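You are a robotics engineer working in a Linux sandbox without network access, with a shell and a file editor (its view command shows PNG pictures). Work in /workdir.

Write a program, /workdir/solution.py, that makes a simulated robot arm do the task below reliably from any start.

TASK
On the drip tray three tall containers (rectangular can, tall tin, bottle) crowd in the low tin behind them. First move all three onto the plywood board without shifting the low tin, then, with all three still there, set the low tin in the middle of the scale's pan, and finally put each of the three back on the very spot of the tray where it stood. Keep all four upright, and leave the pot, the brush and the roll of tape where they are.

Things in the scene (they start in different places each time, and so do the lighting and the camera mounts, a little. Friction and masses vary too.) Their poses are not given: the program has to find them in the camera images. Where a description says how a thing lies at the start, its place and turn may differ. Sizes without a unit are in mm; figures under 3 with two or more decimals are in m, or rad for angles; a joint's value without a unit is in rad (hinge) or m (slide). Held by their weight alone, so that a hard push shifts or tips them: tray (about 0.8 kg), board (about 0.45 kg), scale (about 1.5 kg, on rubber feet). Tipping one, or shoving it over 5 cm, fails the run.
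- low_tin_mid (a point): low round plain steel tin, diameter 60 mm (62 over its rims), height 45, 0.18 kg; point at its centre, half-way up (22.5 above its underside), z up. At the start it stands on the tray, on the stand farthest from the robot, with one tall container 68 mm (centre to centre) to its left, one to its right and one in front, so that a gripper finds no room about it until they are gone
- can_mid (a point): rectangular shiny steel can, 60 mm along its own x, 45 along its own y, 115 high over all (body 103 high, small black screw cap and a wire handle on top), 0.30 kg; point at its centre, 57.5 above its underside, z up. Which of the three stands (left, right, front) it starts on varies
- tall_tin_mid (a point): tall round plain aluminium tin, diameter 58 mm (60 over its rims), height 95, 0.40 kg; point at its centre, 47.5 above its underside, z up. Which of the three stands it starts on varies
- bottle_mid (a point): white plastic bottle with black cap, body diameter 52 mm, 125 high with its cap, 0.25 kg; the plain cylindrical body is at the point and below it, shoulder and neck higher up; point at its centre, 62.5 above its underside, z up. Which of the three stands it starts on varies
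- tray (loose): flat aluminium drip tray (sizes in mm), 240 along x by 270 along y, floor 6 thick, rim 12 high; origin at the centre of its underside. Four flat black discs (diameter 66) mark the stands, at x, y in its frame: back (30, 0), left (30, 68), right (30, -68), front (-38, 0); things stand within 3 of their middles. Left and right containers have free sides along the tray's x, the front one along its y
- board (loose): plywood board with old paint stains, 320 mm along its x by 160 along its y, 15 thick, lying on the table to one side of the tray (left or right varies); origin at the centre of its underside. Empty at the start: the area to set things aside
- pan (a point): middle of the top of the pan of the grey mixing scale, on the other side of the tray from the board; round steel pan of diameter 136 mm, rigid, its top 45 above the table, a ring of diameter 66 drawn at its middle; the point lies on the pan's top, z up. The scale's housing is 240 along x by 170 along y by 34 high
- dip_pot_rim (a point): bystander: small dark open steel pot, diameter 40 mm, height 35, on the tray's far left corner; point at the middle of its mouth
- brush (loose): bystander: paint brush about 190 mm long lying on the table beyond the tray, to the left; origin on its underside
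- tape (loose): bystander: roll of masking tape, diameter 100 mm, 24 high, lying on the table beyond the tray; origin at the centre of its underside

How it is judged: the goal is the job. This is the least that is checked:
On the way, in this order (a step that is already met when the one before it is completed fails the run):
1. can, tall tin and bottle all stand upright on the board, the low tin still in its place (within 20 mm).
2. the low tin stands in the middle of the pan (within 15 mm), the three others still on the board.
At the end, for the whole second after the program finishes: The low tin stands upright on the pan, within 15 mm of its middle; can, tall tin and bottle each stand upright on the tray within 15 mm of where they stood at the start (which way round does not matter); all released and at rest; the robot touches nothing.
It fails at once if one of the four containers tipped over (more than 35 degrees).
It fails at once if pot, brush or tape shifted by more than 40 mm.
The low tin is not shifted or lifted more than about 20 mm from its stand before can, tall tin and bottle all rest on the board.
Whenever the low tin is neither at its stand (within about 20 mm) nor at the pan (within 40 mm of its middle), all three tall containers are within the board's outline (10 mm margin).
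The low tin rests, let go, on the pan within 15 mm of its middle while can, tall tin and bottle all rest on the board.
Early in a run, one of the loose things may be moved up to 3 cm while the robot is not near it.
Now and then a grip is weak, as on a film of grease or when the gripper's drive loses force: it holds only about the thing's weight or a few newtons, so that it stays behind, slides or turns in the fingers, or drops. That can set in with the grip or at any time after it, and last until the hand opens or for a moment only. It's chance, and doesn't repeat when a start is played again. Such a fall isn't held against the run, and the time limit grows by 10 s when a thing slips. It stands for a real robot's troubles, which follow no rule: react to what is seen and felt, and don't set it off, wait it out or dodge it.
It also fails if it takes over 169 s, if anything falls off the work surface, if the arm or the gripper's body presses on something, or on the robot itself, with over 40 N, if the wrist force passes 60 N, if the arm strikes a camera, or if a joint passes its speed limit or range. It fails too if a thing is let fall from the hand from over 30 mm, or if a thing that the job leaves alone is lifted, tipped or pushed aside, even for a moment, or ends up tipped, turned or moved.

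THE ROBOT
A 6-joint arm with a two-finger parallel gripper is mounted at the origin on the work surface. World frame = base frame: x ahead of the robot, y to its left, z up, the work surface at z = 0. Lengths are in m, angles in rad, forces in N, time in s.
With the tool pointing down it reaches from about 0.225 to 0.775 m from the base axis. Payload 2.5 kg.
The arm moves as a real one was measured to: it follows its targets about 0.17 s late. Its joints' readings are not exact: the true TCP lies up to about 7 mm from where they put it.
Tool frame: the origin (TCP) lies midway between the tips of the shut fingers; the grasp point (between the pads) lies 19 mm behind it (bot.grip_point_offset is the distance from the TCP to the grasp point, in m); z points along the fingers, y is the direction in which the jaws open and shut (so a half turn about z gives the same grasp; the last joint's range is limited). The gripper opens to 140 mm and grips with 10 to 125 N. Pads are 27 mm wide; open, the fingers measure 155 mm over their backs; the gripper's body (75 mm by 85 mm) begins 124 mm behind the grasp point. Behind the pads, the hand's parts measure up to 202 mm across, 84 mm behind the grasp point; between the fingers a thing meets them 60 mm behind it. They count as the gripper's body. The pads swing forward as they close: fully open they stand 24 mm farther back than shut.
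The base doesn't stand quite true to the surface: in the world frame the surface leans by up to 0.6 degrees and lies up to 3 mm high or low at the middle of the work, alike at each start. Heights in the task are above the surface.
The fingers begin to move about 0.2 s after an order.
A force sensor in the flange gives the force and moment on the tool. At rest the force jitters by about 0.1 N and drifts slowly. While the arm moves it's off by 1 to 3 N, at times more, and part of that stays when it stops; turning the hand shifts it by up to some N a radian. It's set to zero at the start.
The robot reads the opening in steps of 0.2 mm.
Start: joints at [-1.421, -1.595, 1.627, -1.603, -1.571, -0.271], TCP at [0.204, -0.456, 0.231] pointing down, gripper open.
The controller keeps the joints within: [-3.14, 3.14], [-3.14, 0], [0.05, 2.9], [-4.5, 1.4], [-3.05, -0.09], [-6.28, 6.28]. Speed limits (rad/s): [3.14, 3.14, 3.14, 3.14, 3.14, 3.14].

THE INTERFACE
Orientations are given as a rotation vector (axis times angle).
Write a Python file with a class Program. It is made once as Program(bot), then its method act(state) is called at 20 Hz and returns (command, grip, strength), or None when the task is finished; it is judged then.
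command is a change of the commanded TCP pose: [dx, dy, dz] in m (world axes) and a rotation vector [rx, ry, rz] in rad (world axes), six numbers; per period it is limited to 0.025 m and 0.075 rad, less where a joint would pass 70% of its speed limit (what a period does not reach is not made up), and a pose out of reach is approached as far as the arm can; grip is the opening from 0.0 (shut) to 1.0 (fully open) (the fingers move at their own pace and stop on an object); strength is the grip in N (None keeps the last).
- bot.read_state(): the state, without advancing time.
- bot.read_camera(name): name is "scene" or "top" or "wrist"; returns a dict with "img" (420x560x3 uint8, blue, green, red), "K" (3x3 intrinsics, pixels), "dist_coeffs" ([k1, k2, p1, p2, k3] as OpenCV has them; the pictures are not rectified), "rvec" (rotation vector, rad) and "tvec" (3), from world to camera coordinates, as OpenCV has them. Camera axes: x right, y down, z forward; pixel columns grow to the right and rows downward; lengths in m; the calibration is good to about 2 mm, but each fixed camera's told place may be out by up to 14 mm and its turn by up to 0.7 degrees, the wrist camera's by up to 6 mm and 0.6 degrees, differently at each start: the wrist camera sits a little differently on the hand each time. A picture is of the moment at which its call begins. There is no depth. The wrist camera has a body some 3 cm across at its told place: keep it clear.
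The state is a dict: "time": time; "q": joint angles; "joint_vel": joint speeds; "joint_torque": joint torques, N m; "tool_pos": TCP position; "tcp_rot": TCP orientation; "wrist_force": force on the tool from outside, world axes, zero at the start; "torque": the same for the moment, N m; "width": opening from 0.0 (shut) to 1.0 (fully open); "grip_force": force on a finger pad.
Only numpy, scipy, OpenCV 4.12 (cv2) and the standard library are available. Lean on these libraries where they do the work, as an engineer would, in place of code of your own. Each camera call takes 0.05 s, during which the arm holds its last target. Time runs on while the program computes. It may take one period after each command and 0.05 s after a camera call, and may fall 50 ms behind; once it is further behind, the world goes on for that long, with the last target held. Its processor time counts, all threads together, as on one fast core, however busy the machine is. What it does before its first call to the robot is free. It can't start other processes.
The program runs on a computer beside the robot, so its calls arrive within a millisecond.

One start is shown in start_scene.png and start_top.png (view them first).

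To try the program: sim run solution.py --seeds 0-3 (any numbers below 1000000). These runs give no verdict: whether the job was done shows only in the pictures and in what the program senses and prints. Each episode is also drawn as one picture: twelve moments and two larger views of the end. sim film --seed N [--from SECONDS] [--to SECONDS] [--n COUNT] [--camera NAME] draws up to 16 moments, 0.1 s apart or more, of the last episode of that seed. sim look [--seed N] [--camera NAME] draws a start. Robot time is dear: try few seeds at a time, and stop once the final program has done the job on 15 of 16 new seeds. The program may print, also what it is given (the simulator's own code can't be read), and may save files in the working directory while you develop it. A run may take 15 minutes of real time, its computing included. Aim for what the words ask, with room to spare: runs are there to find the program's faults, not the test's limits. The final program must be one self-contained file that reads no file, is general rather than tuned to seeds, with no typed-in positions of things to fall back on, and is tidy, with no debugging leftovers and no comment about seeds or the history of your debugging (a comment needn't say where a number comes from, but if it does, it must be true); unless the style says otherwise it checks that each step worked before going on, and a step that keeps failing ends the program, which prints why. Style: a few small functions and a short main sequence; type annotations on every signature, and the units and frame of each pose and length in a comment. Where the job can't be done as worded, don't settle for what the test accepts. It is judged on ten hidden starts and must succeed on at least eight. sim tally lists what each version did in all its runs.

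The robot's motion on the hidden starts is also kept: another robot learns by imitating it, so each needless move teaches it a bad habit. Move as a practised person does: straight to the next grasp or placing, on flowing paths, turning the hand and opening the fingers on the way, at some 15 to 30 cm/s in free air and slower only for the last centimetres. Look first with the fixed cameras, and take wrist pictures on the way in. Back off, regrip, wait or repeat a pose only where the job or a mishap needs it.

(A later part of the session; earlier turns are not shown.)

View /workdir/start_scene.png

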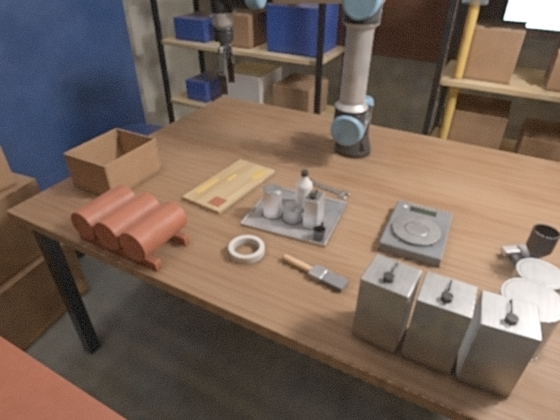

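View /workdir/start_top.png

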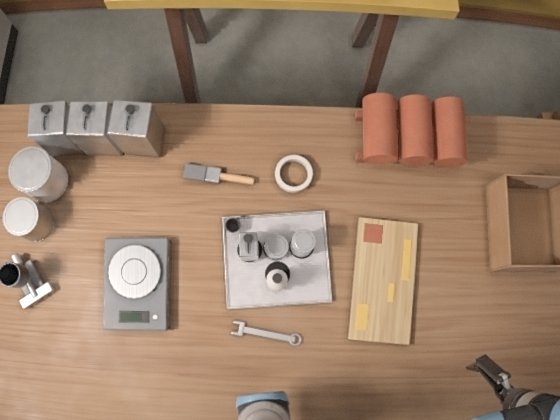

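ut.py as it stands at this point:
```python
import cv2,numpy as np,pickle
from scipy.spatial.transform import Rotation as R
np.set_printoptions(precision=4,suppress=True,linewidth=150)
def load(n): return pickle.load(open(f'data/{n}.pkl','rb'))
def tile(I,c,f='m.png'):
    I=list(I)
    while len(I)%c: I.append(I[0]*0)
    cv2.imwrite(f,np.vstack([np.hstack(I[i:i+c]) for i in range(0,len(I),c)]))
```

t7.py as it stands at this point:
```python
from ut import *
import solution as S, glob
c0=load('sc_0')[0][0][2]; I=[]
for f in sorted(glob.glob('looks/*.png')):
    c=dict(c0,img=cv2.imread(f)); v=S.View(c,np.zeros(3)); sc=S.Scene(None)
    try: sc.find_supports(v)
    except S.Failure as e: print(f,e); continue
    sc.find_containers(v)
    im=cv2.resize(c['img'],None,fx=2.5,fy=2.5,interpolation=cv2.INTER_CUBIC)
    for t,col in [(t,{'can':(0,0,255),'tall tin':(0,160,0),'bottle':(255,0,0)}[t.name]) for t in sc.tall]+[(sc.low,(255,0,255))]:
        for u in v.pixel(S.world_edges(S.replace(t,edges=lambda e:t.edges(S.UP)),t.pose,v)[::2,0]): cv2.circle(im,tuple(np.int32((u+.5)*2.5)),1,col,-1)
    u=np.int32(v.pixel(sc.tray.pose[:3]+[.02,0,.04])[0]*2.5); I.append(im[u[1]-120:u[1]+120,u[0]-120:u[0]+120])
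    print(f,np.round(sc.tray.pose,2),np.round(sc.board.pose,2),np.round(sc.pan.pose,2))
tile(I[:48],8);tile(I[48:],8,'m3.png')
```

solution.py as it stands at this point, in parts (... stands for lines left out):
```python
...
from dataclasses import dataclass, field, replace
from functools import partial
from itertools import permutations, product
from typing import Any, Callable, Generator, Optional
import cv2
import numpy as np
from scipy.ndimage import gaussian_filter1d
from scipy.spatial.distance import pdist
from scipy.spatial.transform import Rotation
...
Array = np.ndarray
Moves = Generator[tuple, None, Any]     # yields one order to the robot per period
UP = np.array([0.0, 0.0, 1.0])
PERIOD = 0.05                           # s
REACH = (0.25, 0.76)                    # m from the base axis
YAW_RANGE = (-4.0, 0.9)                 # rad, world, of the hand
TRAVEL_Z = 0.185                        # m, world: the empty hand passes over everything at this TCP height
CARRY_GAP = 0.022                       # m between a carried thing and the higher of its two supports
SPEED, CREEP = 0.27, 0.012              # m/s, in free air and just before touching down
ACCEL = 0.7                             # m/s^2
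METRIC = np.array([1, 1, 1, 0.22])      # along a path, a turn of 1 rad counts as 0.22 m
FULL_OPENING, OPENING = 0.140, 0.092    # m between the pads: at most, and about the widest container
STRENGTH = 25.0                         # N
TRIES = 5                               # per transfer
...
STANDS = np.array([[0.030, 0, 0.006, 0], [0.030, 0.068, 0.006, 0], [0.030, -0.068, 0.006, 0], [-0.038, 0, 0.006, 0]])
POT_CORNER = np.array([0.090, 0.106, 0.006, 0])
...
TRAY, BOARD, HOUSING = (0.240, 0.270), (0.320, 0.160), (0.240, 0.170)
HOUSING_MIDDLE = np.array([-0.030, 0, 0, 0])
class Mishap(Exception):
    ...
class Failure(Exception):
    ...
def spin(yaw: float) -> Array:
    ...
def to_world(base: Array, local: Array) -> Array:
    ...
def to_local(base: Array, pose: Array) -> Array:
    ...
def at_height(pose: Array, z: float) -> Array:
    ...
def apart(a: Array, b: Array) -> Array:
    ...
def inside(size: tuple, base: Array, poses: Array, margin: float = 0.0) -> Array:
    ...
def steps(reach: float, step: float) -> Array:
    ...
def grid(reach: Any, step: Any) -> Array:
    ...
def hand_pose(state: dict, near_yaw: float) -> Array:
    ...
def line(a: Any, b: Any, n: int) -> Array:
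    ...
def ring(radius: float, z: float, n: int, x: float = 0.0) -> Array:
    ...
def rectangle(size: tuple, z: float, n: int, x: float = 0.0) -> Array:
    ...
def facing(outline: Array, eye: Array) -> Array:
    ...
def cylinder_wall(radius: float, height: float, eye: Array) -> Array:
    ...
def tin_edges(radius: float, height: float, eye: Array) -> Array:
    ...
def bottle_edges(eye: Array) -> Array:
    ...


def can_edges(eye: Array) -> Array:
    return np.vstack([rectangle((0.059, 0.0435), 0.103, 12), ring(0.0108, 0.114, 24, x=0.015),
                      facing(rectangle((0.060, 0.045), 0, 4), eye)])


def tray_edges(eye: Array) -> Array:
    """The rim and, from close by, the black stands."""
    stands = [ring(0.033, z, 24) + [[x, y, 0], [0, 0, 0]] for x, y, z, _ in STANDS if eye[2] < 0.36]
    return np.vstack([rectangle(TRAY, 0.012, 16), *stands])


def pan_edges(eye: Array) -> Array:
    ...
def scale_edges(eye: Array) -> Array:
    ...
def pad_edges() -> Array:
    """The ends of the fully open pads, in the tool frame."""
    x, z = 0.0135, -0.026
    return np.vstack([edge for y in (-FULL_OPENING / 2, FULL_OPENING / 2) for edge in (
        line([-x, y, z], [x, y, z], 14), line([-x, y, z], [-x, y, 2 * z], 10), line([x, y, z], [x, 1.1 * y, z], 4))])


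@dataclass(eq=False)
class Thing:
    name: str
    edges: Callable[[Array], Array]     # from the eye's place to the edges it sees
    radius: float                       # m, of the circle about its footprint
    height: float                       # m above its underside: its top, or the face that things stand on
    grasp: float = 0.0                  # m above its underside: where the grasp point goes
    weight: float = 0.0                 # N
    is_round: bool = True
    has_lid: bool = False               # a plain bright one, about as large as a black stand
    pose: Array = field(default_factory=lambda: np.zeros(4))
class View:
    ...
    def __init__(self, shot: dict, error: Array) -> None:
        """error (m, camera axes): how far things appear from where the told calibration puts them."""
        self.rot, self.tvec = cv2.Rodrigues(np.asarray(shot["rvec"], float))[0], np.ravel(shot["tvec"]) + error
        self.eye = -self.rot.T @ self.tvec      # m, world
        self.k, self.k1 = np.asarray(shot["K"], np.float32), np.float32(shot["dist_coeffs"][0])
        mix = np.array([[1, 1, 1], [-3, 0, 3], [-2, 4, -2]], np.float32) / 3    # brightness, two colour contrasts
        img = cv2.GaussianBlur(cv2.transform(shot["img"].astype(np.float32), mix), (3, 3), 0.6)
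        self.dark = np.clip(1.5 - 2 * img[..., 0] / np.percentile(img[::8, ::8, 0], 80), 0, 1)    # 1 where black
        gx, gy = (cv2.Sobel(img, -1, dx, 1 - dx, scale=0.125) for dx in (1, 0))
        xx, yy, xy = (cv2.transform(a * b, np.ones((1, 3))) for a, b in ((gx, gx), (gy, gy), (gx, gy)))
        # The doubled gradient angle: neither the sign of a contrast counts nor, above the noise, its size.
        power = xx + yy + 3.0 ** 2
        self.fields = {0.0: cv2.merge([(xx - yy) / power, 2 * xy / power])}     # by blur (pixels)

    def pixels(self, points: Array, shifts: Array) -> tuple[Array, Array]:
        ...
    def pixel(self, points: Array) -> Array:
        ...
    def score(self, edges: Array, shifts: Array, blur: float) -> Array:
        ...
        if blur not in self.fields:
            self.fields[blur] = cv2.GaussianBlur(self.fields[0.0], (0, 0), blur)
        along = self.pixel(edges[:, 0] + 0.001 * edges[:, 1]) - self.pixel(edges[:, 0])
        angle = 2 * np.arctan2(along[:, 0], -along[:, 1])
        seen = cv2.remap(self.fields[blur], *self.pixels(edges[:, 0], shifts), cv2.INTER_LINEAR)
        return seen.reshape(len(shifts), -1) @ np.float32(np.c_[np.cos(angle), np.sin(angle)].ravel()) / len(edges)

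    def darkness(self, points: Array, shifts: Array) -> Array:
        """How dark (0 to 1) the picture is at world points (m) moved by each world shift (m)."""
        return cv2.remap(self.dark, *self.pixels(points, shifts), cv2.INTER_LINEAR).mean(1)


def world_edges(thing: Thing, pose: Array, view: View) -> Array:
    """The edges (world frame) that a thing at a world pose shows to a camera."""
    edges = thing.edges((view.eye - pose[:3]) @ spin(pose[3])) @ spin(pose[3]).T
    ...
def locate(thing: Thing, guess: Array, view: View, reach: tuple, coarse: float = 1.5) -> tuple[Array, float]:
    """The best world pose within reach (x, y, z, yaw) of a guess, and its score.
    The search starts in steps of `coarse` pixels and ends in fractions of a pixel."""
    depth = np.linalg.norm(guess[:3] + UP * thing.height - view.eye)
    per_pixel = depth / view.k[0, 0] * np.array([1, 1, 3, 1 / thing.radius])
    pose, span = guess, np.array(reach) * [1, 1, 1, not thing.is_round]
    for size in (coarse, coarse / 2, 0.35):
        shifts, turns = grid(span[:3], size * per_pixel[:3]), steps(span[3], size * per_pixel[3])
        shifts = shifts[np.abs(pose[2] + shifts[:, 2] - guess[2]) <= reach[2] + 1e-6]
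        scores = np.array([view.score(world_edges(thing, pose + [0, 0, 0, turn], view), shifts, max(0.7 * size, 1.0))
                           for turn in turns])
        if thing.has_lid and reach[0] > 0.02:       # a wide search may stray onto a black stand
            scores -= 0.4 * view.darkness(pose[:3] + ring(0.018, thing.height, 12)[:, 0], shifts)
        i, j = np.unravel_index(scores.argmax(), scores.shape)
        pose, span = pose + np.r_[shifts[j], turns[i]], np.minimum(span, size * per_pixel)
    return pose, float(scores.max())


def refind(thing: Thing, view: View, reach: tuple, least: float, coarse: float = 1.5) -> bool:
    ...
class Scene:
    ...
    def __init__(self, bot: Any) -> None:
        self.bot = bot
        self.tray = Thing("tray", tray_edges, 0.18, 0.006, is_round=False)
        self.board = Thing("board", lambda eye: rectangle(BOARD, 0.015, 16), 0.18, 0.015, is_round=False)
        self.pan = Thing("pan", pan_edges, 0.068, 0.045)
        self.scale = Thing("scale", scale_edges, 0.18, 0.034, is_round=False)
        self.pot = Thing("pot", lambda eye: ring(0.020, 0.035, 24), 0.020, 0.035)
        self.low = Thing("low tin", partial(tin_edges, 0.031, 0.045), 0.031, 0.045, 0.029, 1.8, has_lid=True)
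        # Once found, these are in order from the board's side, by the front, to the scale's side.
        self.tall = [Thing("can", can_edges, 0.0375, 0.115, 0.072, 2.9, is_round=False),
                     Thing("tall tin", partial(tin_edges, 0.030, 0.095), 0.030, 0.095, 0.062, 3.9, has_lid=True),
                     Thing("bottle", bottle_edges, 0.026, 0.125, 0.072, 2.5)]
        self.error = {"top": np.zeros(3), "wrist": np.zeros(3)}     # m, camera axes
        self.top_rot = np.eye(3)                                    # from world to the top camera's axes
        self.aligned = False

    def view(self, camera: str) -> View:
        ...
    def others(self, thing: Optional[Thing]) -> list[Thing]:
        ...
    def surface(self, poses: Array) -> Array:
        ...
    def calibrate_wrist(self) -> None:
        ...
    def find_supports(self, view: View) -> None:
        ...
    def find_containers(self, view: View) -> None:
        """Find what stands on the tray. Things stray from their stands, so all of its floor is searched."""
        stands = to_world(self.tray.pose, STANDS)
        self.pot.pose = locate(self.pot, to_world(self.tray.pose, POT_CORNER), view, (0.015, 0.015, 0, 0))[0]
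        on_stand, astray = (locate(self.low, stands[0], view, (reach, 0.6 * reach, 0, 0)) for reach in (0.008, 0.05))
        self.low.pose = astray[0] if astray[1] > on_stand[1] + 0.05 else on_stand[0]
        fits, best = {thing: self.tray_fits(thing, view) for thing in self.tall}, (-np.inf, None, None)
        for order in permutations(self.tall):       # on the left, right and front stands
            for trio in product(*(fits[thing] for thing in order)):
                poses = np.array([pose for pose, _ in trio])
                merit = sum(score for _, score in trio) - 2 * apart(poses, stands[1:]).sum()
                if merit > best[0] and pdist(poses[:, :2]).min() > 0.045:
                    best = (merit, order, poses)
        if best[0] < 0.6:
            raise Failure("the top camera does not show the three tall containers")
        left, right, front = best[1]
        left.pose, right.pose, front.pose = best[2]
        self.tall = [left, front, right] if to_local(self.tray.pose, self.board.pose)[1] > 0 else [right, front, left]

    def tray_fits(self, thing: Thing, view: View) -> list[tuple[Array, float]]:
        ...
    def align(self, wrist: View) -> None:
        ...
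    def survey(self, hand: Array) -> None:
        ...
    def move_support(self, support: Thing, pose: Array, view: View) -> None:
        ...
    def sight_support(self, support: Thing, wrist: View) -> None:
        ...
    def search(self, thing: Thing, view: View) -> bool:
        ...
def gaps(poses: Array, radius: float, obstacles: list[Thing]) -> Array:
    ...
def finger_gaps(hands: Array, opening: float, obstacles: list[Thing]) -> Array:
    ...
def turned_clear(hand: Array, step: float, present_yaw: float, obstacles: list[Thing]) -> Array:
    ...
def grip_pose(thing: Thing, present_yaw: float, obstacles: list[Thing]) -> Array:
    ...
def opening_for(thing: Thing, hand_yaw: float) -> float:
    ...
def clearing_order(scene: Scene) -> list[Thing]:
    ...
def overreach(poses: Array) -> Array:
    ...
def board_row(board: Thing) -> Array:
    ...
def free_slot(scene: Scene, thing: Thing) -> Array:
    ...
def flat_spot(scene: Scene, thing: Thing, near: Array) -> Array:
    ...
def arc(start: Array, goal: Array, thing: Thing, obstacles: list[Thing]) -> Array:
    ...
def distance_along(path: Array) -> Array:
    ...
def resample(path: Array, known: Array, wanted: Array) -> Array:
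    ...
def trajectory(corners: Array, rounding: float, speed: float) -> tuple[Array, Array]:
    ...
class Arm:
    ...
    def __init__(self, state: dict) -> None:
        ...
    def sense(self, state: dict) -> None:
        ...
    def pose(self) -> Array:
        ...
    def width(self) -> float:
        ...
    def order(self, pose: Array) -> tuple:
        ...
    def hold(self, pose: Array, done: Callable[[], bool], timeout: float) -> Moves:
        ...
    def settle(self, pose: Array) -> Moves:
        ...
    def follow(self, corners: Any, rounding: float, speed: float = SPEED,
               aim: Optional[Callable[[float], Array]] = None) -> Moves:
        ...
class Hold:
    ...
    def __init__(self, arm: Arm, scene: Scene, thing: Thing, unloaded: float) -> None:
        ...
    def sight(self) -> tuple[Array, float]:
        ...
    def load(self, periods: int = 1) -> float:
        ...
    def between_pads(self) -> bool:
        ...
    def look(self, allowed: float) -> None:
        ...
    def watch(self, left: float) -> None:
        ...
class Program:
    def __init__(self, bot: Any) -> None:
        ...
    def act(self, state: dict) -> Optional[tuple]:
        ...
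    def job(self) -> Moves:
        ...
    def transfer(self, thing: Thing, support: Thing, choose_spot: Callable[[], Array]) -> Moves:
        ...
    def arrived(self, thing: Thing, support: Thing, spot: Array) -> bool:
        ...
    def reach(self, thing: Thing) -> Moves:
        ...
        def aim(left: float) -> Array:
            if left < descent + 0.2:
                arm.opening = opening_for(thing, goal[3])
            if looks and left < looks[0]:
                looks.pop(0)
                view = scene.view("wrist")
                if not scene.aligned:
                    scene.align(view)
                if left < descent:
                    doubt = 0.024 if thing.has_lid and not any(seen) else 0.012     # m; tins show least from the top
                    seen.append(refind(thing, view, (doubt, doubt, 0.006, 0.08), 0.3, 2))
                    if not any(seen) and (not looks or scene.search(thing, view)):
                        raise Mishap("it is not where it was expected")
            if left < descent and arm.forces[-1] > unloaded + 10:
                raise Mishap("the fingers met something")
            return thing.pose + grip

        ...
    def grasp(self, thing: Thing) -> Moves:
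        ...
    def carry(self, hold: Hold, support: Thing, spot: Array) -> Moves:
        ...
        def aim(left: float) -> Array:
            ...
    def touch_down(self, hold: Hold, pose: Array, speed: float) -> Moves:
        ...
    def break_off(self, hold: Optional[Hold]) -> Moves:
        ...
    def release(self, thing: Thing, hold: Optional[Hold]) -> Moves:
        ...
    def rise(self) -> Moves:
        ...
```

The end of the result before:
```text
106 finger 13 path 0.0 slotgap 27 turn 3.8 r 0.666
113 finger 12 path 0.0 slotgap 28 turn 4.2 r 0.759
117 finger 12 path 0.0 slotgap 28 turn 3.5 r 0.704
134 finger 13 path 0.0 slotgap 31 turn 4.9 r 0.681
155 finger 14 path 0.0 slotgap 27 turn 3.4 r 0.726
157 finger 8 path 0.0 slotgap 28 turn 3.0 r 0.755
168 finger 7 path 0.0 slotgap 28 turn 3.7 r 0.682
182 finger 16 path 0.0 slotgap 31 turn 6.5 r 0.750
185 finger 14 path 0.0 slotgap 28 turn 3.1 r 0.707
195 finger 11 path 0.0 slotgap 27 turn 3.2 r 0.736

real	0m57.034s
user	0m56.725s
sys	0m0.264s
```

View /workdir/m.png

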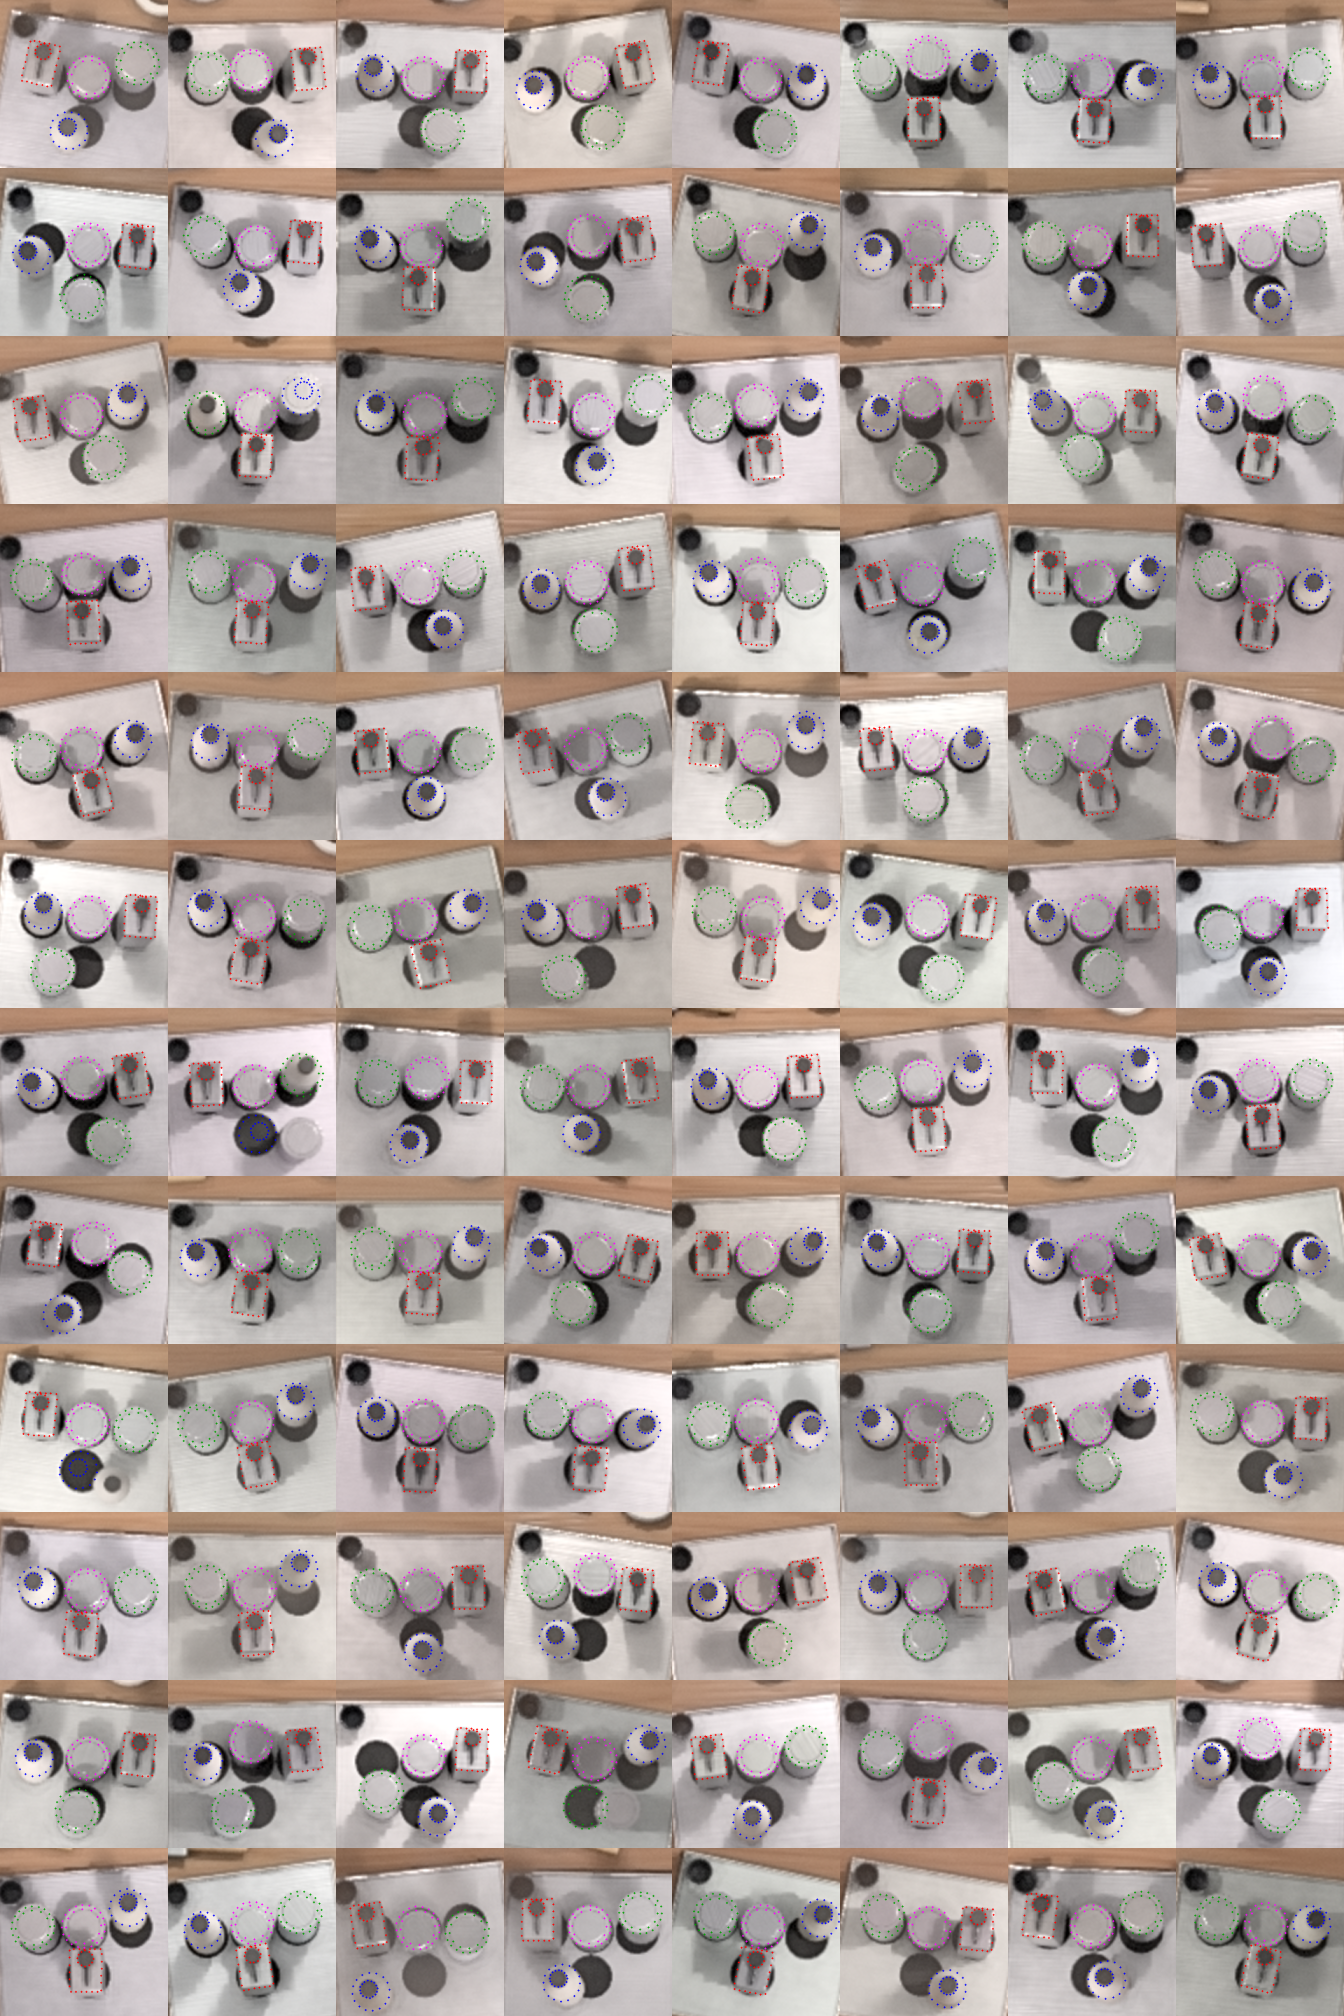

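```bash
cd /workdir; export OMP_NUM_THREADS=1 OPENBLAS_NUM_THREADS=1; cat > gt.py <<'E'
from ut import *
import solution as S, glob
c0=load('sc_0')[0][0][2]; G={}
fix={'117':{'bottle':(30,68),'tall tin':(55,-72)},'149':{'bottle':(45,-68),'tall tin':(-42,-68)},'164':{'bottle':(-58,-45)},'183':{'tall tin':(-42,-50)}}
I=[]
for f in sorted(glob.glob('looks/*.png')):
    c=dict(c0,img=cv2.imread(f)); v=S.View(c,np.zeros(3)); sc=S.Scene(None); sc.find_supports(v); sc.find_containers(v)
    for t in sc.tall:
        if t.name in fix.get(f[6:9],{}):
            t.pose=S.locate(t,S.to_world(sc.tray.pose,np.r_[fix[f[6:9]][t.name],6,0]/1000),v,(.016,.016,0,0))[0]
    G[f]=(c,sc.tray.pose,sc.board.pose,{t.name:t.pose for t in sc.tall+[sc.low]})
    if f[6:9] in fix:
        im=cv2.resize(c['img'],None,fx=4,fy=4,interpolation=cv2.INTER_CUBIC)
        for t in sc.tall:
            for u in v.pixel(S.world_edges(t,t.pose,v)[::2,0]): cv2.circle(im,tuple(np.int32((u+.5)*4)),1,(0,0,255),-1)
        u=np.int32(v.pixel(sc.tray.pose[:3]+[0,0,.04])[0]*4); I.append(im[u[1]-200:u[1]+200,u[0]-200:u[0]+200])
tile(I,4); pickle.dump(G,open('G.pkl','wb'))
E
python3 gt.py; python3 - <<'E'
s=open('solution.py').read()
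def rp(a,b):
    global s
    assert s.count(a)==1,(s.count(a),a); s=s.replace(a,b)
rp("    has_lid: bool = False               # a plain bright one, about as large as a black stand\n","    tones: Optional[Array] = None       # see tones()\n")
rp('''def tray_edges''','''def tones(bright: Array, dark: Optional[Array] = None) -> Array:
    """Rows of a point (m) and a weight for its darkness, from rings that should look bright and dark."""
    return np.vstack([np.c_[part[:, 0], np.full(len(part), sign / len(part))]
                      for part, sign in ((bright, -1), (dark, 1)) if part is not None])


def lid_tones(height: float) -> Array:
    return tones(np.vstack([ring(0.019, height, 10), ring(0.006, height, 5)]))


def tray_edges''')
rp("1.8, has_lid=True)","1.8, tones=lid_tones(0.045))")
rp("3.9, has_lid=True)","3.9, tones=lid_tones(0.095))")
rp("2.9, is_round=False)","2.9, is_round=False,\n                           tones=tones(ring(0.015, 0.103, 6, x=-0.008)[1:], ring(0.005, 0.114, 5, x=0.015)))")
rp("0.072, 2.5)]","0.072, 2.5,\n                           tones=tones(ring(0.020, 0.095, 12), ring(0.005, 0.125, 5)))]")
rp('''    def darkness(self, points: Array, shifts: Array) -> Array:
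        """How dark (0 to 1) the picture is at world points (m) moved by each world shift (m)."""
        return cv2.remap(self.dark, *self.pixels(points, shifts), cv2.INTER_LINEAR).mean(1)''','''    def darkness(self, points: Array, shifts: Array) -> Array:
        """How dark (0 to 1) the picture is at world points (m), one line for each world shift (m)."""
        return cv2.remap(self.dark, *self.pixels(points, shifts), cv2.INTER_LINEAR)''')
rp('''        if thing.has_lid and reach[0] > 0.02:       # a wide search may stray onto a black stand
            scores -= 0.4 * view.darkness(pose[:3] + ring(0.018, thing.height, 12)[:, 0], shifts)''','''        if thing.tones is not None and reach[0] > 0.02:     # by edges alone, a wide search strays onto black stands
            scores += 0.6 * view.darkness(pose[:3] + thing.tones[:, :3] @ spin(pose[3]).T, shifts) @ thing.tones[:, 3]''')
rp("doubt = 0.024 if thing.has_lid and not any(seen) else 0.012     # m; tins show least from the top","doubt = 0.024 if thing.is_round and not any(seen) else 0.012    # m")
open('solution.py','w').write(s)
E
cat > t9.py <<'E'
from ut import *
import types,sys
from multiprocessing import Pool
from itertools import product
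G=pickle.load(open('G.pkl','rb'))
def run(a):
    fl,w,lam,dk=a
    s=open('solution.py').read().replace('3.0 ** 2',f'{fl} ** 2').replace('scores += 0.6 *',f'scores += {w} *').replace('- 2 * apart(poses',f'- {lam} * apart(poses').replace('1.5 - 2 * img',f'{dk[0]} - {dk[1]} * img')
    S=types.ModuleType('S'); sys.modules['S']=S; exec(s,S.__dict__); bad=[]
    for f,(c,tr,bo,g) in G.items():
        v=S.View(c,np.zeros(3)); sc=S.Scene(None); sc.tray.pose=tr; sc.board.pose=bo
        try: sc.find_containers(v)
        except S.Failure: bad.append(f[6:9]+'F'); continue
        bad+=[f'{f[6:9]}{t.name[:3]}{S.apart(t.pose,g[t.name])*1000:.0f}' for t in sc.tall+[sc.low] if S.apart(t.pose,g[t.name])>.009]
    return a,bad
for r in Pool(4).imap(run,list(product((3,1.5),(.4,.8),(.5,1.5),((1.5,2),(1.3,1.5))))): print(r)
E
python3 t9.py
```

View /workdir/m.png

```text
((3, 0.4, 0.5, (1.5, 2)), ['110can139', '115can45', '117tal114', '117can146', '118can75', '120can146', '126can48', '127can176', '128can146', '130can45', '135can42', '136can50', '137can53', '147can175', '149bot179', '149tal87', '152can171', '154can44', '155bot71', '156can52', '157can135', '163can50', '170bot178', '172can144', '182can168', '183can55', '184can52', '187can175', '189can142', '190tal83'])
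((3, 0.4, 0.5, (1.3, 1.5)), ['115can44', '117tal115', '117can146', '118can75', '126can52', '130can45', '135can41', '137can53', '141tal14', '157can135', '163can48', '187can175'])
((3, 0.4, 1.5, (1.5, 2)), ['115can45', '117tal114', '117can146', '126can48', '130can45', '135can42', '137can53', '154can44', '163can50', '170can49', '184can52'])
((3, 0.4, 1.5, (1.3, 1.5)), ['115can44', '117tal115', '117can49', '126can52', '135can41', '137can53', '141tal14'])
((3, 0.8, 0.5, (1.5, 2)), ['100can48', '101bot189', '101can136', '102can169', '103bot63', '105bot183', '105can25', '106can143', '107can138', '108can170', '109can170', '109tal141', '110can139', '111can166', '112bot159', '112can77', '113can140', '114can178', '115can46', '115bot29', '117bot63', '117tal136', '117can49', '118can75', '119can46', '120bot173', '120can38', '121can176', '123can35', '123tal134', '123bot62', '125can64', '126can48', '127can174', '128can145', '129can44', '130can44', '131can140', '132can150', '133can141', '134can49', '135can43', '136can50', '137can53', '138can143', '138tal97', '139can147', '140bot66', '141bot59', '141tal134', '141can69', '143can171', '144can146', '145bot76', '145can117', '146can176', '147can102', '147bot175', '148bot58', '148can89', '148tal117', '149bot179', '149can131', '149tal86', '150can177', '152can171', '153can144', '154can44', '155bot70', '156can85', '156bot160', '157can134', '158can141', '159can166', '160bot181', '161can168', '162can145', '163can49', '164can54', '165tal10', '165can141', '166can148', '167tal130', '167bot181', '168bot185', '168can89', '169can135', '170bot178', '170can112', '172can142', '173bot166', '174can92', '174bot177', '175can88', '175bot140', '176can174', '177can173', '178can53', '179can145', '180bot68', '181can170', '182can98', '182bot184', '183can55', '184can52', '186can125', '186tal88', '186bot178', '187bot71', '187can109', '188can145', '189can142', '189bot121', '190can49', '191can44', '192can145', '193can171', '194can42', '195can143'])
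((3, 0.8, 0.5, (1.3, 1.5)), ['100can48', '101bot189', '102can169', '103can175', '105bot182', '105can25', '108can171', '110can139', '111can165', '112bot159', '112can78', '113can141', '115can43', '117bot63', '117tal136', '117can49', '118can74', '119can46', '120can145', '123can35', '123tal134', '123bot61', '125can65', '126can52', '127can174', '128can146', '130can45', '131can141', '134can49', '135can42', '136can50', '137can53', '139can147', '140bot66', '141tal14', '144can145', '145can175', '147can102', '147bot174', '149bot179', '149can112', '149tal88', '150can177', '152can171', '153can145', '154can42', '155bot70', '156can85', '156bot159', '157can133', '158can141', '159can164', '161can170', '162can48', '163can49', '164can53', '166can148', '167can152', '168can141', '169can135', '170bot178', '172can140', '173bot166', '174can171', '175can162', '176can173', '177can172', '178can53', '179can143', '181can170', '182can168', '183can54', '184can51', '186bot178', '187can173', '188can145', '189can143', '193can170', '194can42', '195can144'])
((3, 0.8, 1.5, (1.5, 2)), ['100can48', '101bot189', '101can136', '102bot61', '103bot63', '105tal143', '105can25', '105bot183', '108can170', '108tal98', '109can170', '109tal141', '110can139', '111can166', '112bot159', '112tal96', '112can77', '113can140', '115can46', '115bot29', '117bot63', '117tal136', '117can49', '118can75', '119can46', '120tal132', '120can38', '120bot173', '123can34', '123bot62', '125can64', '126can48', '127can174', '128can145', '129can44', '130can44', '131can140', '134can49', '135can43', '136can50', '137can53', '138can143', '138tal97', '139can23', '140bot66', '144tal97', '144can146', '145bot76', '145can117', '147can102', '147bot175', '148tal117', '148bot58', '149bot179', '149can131', '149tal86', '152bot63', '153tal133', '153bot173', '154can44', '155bot70', '156can85', '156bot160', '157can134', '158tal105', '158can141', '159can166', '160bot181', '160can110', '160tal92', '161can168', '162can49', '163can49', '164can54', '165can60',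 '166can148', '167tal130', '167bot181', '168bot185', '168can89', '169can135', '170bot178', '170can112', '172can142', '173tal128', '173bot166', '174bot177', '174can92', '174tal134', '175can88', '175bot140', '178can53', '179can145', '180bot68', '182tal137', '182can98', '182bot184', '183can55', '184can52', '186tal126', '186can125', '186bot178', '187bot71', '187can109', '188can145', '189can142', '189bot121', '191can44', '193can171', '193tal134', '194can42'])
((3, 0.8, 1.5, (1.3, 1.5)), ['105can25', '110can139', '115can43', '117bot63', '117tal136', '117can49', '118can74', '119can46', '120can145', '123can35', '126can52', '128can146', '130can45', '134can49', '135can42', '136can50', '137can53', '140bot66', '141tal14', '144tal97', '144can145', '147can102', '147bot174', '149bot179', '149can112', '149tal88', '152bot63', '154can42', '155bot70', '156can85', '156bot159', '157can133', '163can49', '164can53', '170bot178', '170can112', '173tal130', '173bot166', '178can53', '182can168', '183can54', '184can51', '186bot178', '187can173', '188can145', '189can143', '189bot120', '194can42'])
((1.5, 0.4, 0.5, (1.5, 2)), ['110can139', '115can45', '117tal115', '117can145', '118can75', '120can146', '126can49', '127can176', '128can148', '130can45', '135can41', '137can53', '141tal12', '147can174', '149bot179', '149tal88', '154can43', '157can135', '163can50', '170bot178', '172can144', '182can168', '183can55', '184can52', '187can175', '189can144', '190tal83'])
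((1.5, 0.4, 0.5, (1.3, 1.5)), ['115can43', '118can75', '126can52', '130can45', '135can41', '137can53', '141tal12', '157can134', '163can48', '187can175'])
((1.5, 0.4, 1.5, (1.5, 2)), ['115can45', '126can49', '130can45', '135can41', '137can53', '141tal12', '163can50', '184can52'])
((1.5, 0.4, 1.5, (1.3, 1.5)), ['115can43', '126can52', '135can41', '137can53', '141tal12'])
((1.5, 0.8, 0.5, (1.5, 2)), ['100can48', '101bot189', '101can140', '102can169', '103bot63', '105bot183', '105can25', '106can143', '107can138', '108can170', '109can171', '109tal141', '110can139', '111can166', '112bot159', '112can77', '113can140', '114can178', '115can46', '117bot63', '117tal136', '117can49', '118can75', '119can41', '120bot173', '120can38', '121can176', '123can35', '123tal134', '123bot62', '125can65', '126can48', '127can174', '128bot61', '129can44', '130can45', '131can140', '132can150', '133can141', '134can50', '135can41', '136can50', '137can53', '138can143', '139can147', '140bot66', '141bot60', '141tal136', '141can69', '143can171', '144can145', '145bot77', '145can117', '147can102', '147bot175', '148can164', '149bot179', '149can131', '149tal87', '150can177', '152can171', '153can144', '154can43', '155bot70', '156can85', '156bot160', '157can134', '158can141', '159can162', '160bot181', '161can167', '162can50', '163can49', '164can54', '165can62', '166can149', '167can148', '168bot185', '168can88', '169can135', '170bot178', '170can113', '172can141', '173bot166', '174can92', '174bot177', '175can88', '175bot140', '176can174', '177can173', '178can54', '179can145', '180bot68', '181can170', '182can98', '182bot184', '183can55', '184can52', '186can125', '186tal88', '186bot178', '187bot71', '187can108', '188can145', '189can144', '189bot121', '190can49', '191can45', '192can145', '193can171', '194can42', '195can143'])
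((1.5, 0.8, 0.5, (1.3, 1.5)), ['101bot189', '102can169', '103can175', '105can148', '108can171', '110can139', '111can165', '112bot159', '112can78', '113can141', '115can43', '117bot64', '117tal137', '117can49', '118can74', '119can46', '120can146', '123can35', '123tal134', '123bot61', '125can65', '126can52', '127can174', '128can146', '130can45', '131can140', '134can50', '135can41', '136can50', '137can53', '140bot66', '141tal12', '144can145', '145can175', '147can175', '149bot179', '149tal88', '152can171', '153can145', '154can42', '155bot70', '156can83', '156bot159', '157can134', '159can163', '161can170', '162can49', '163can49', '164can53', '165can62', '166can149', '167can148', '168can141', '169can134', '170bot178', '172can139', '173bot166', '175can162', '176can173', '178can53', '179can142', '181can170', '182can168', '183can54', '184can51', '186bot178', '187can172', '188can146', '189can143', '193can170', '194can138', '195can144'])
((1.5, 0.8, 1.5, (1.5, 2)), ['100can48', '101bot189', '101can140', '102can169', '103bot63', '105tal143', '105can25', '105bot183', '108bot77', '109can171', '109tal141', '110can139', '111can166', '112bot159', '112can77', '113can140', '115can46', '115bot29', '117bot63', '117tal136', '117can49', '118can75', '119can41', '120tal132', '120can38', '120bot173', '123can35', '123bot62', '125can65', '126can48', '127can174', '128bot61', '129can44', '130can45', '131can140', '134can50', '135can41', '136can50', '137can53', '138can143', '138tal98', '139can23', '140bot66', '141bot60', '141tal12', '144tal96', '144can145', '145bot77', '145can117', '147can102', '147bot175', '149bot179', '149can131', '149tal87', '152bot63', '153tal133', '153bot173', '154can43', '155bot70', '156can85', '156bot160', '157can134', '159can162', '160bot181', '160can110', '160tal93', '161can167', '162can49', '163can49', '164can54', '165can62', '166can149', '167tal130', '167bot181', '168bot185', '168can88', '169can135', '170bot178', '170can113', '172can141', '173tal129', '173bot166', '174bot177',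 '174can92', '174tal134', '175can88', '175bot140', '178can54', '179can145', '180bot68', '182can98', '182bot184', '183can55', '184can52', '186tal127', '186can125', '186bot178', '187bot71', '187can108', '188can145', '189can144', '189bot121', '191can45', '193can171', '193tal134', '194can42'])
((1.5, 0.8, 1.5, (1.3, 1.5)), ['105can25', '110can139', '111can165', '115can43', '117bot64', '117tal137', '117can49', '118can74', '119can46', '120can146', '123can35', '126can52', '128can146', '130can45', '135can41', '136can50', '137can53', '140bot66', '141tal12', '144tal97', '144can145', '147can175', '149bot179', '149can112', '149tal88', '152bot63', '154can42', '155bot70', '156can83', '156bot159', '157can134', '163can49', '170can49', '178can53', '182can168', '183can54', '184can51', '186bot178', '187can172', '188can146', '189can143', '189bot121', '194can42'])
```

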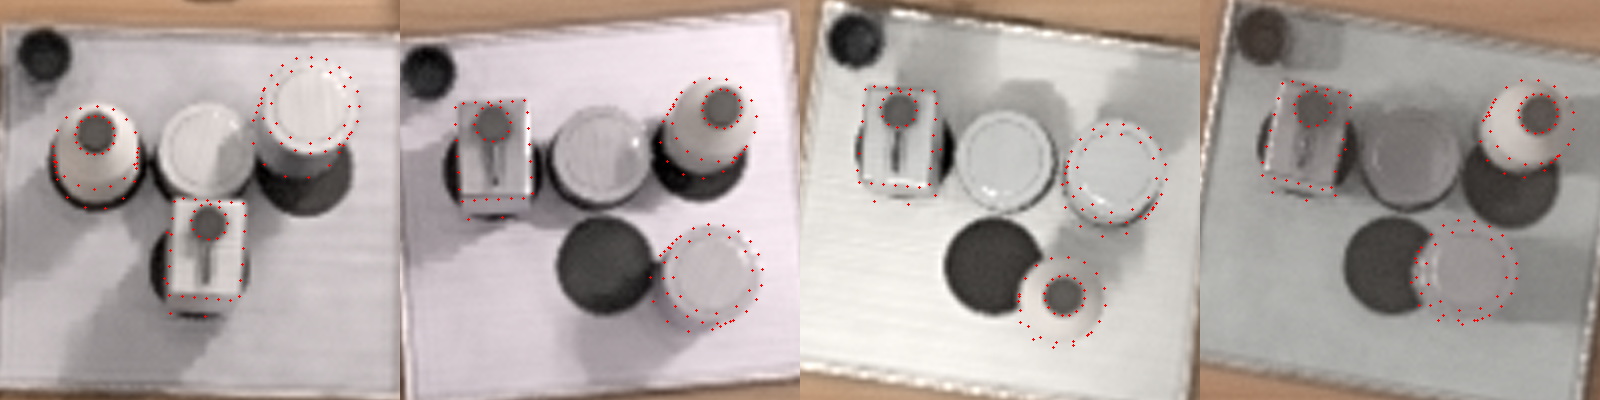

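```bash
cd /workdir; export OMP_NUM_THREADS=1 OPENBLAS_NUM_THREADS=1; python3 - <<'E'
s=open('solution.py').read()
def rp(a,b):
    global s
    assert s.count(a)==1,(s.count(a),a); s=s.replace(a,b)
rp("    tones: Optional[Array] = None       # see tones()\n","    bright: Optional[Array] = None      # points (m, own frame) that look bright from above\n")
a=s.index("def tones"); b=s.index("def tray_edges")
s=s[:a]+'''def lid_points(height: float) -> Array:
    return np.vstack([ring(0.019, height, 10), ring(0.006, height, 5)])[:, 0]


'''+s[b:]
s=s.replace("tones=lid_tones","bright=lid_points")
rp("2.9, is_round=False,\n                           tones=tones(ring(0.015, 0.103, 6, x=-0.008)[1:], ring(0.005, 0.114, 5, x=0.015)))","2.9, is_round=False)")
rp("2.5,\n                           tones=tones(ring(0.020, 0.095, 12), ring(0.005, 0.125, 5)))]","2.5, bright=ring(0.021, 0.09, 12)[:, 0])]")
rp('''at world points (m), one line for each world shift (m)."""''','''at world points (m) moved by each world shift (m)."""''')
rp("self.pixels(points, shifts), cv2.INTER_LINEAR)","self.pixels(points, shifts), cv2.INTER_LINEAR).mean(1)")
rp("if thing.tones is not None and reach[0] > 0.02:     #","if thing.bright is not None and reach[0] > 0.02:    #")
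rp("scores += 0.6 * view.darkness(pose[:3] + thing.tones[:, :3] @ spin(pose[3]).T, shifts) @ thing.tones[:, 3]","scores -= 0.6 * view.darkness(pose[:3] + thing.bright, shifts)")
open('solution.py','w').write(s)
E
sed -i "s/scores += /scores -= /g; s/product((3,1.5),(.4,.8),(.5,1.5),((1.5,2),(1.3,1.5)))/product((3,2,1.3),(.4,.7),(.5,1.2),((1.5,2),(1.3,1.5)))/" t9.py; python3 t9.py | cut -c1-200
```

```text
((3, 0.4, 0.5, (1.5, 2)), ['117tal114', '117can147', '190tal83'])
((3, 0.4, 0.5, (1.3, 1.5)), ['117tal115', '117can147', '141tal14'])
((3, 0.4, 1.2, (1.5, 2)), ['117tal136', '117bot134'])
((3, 0.4, 1.2, (1.3, 1.5)), ['117tal136', '117bot134', '141tal14'])
((3, 0.7, 0.5, (1.5, 2)), ['117tal114', '117can147'])
((3, 0.7, 0.5, (1.3, 1.5)), ['141tal14'])
((3, 0.7, 1.2, (1.5, 2)), ['117tal136', '117bot134'])
((3, 0.7, 1.2, (1.3, 1.5)), ['141tal14'])
((2, 0.4, 0.5, (1.5, 2)), ['117tal115', '117can147', '141tal14'])
((2, 0.4, 0.5, (1.3, 1.5)), ['141tal14'])
((2, 0.4, 1.2, (1.5, 2)), ['117tal136', '117bot134', '141tal14'])
((2, 0.4, 1.2, (1.3, 1.5)), ['141tal14'])
((2, 0.7, 0.5, (1.5, 2)), ['141tal14'])
((2, 0.7, 0.5, (1.3, 1.5)), ['141tal14'])
((2, 0.7, 1.2, (1.5, 2)), ['141tal14'])
((2, 0.7, 1.2, (1.3, 1.5)), ['141tal14'])
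((1.3, 0.4, 0.5, (1.5, 2)), ['141tal12', '190tal83'])
((1.3, 0.4, 0.5, (1.3, 1.5)), ['141tal12'])
((1.3, 0.4, 1.2, (1.5, 2)), ['141tal12'])
((1.3, 0.4, 1.2, (1.3, 1.5)), ['141tal12'])
((1.3, 0.7, 0.5, (1.5, 2)), ['141tal12'])
((1.3, 0.7, 0.5, (1.3, 1.5)), ['141tal12'])
((1.3, 0.7, 1.2, (1.5, 2)), ['141tal12'])
((1.3, 0.7, 1.2, (1.3, 1.5)), ['141tal12'])
```

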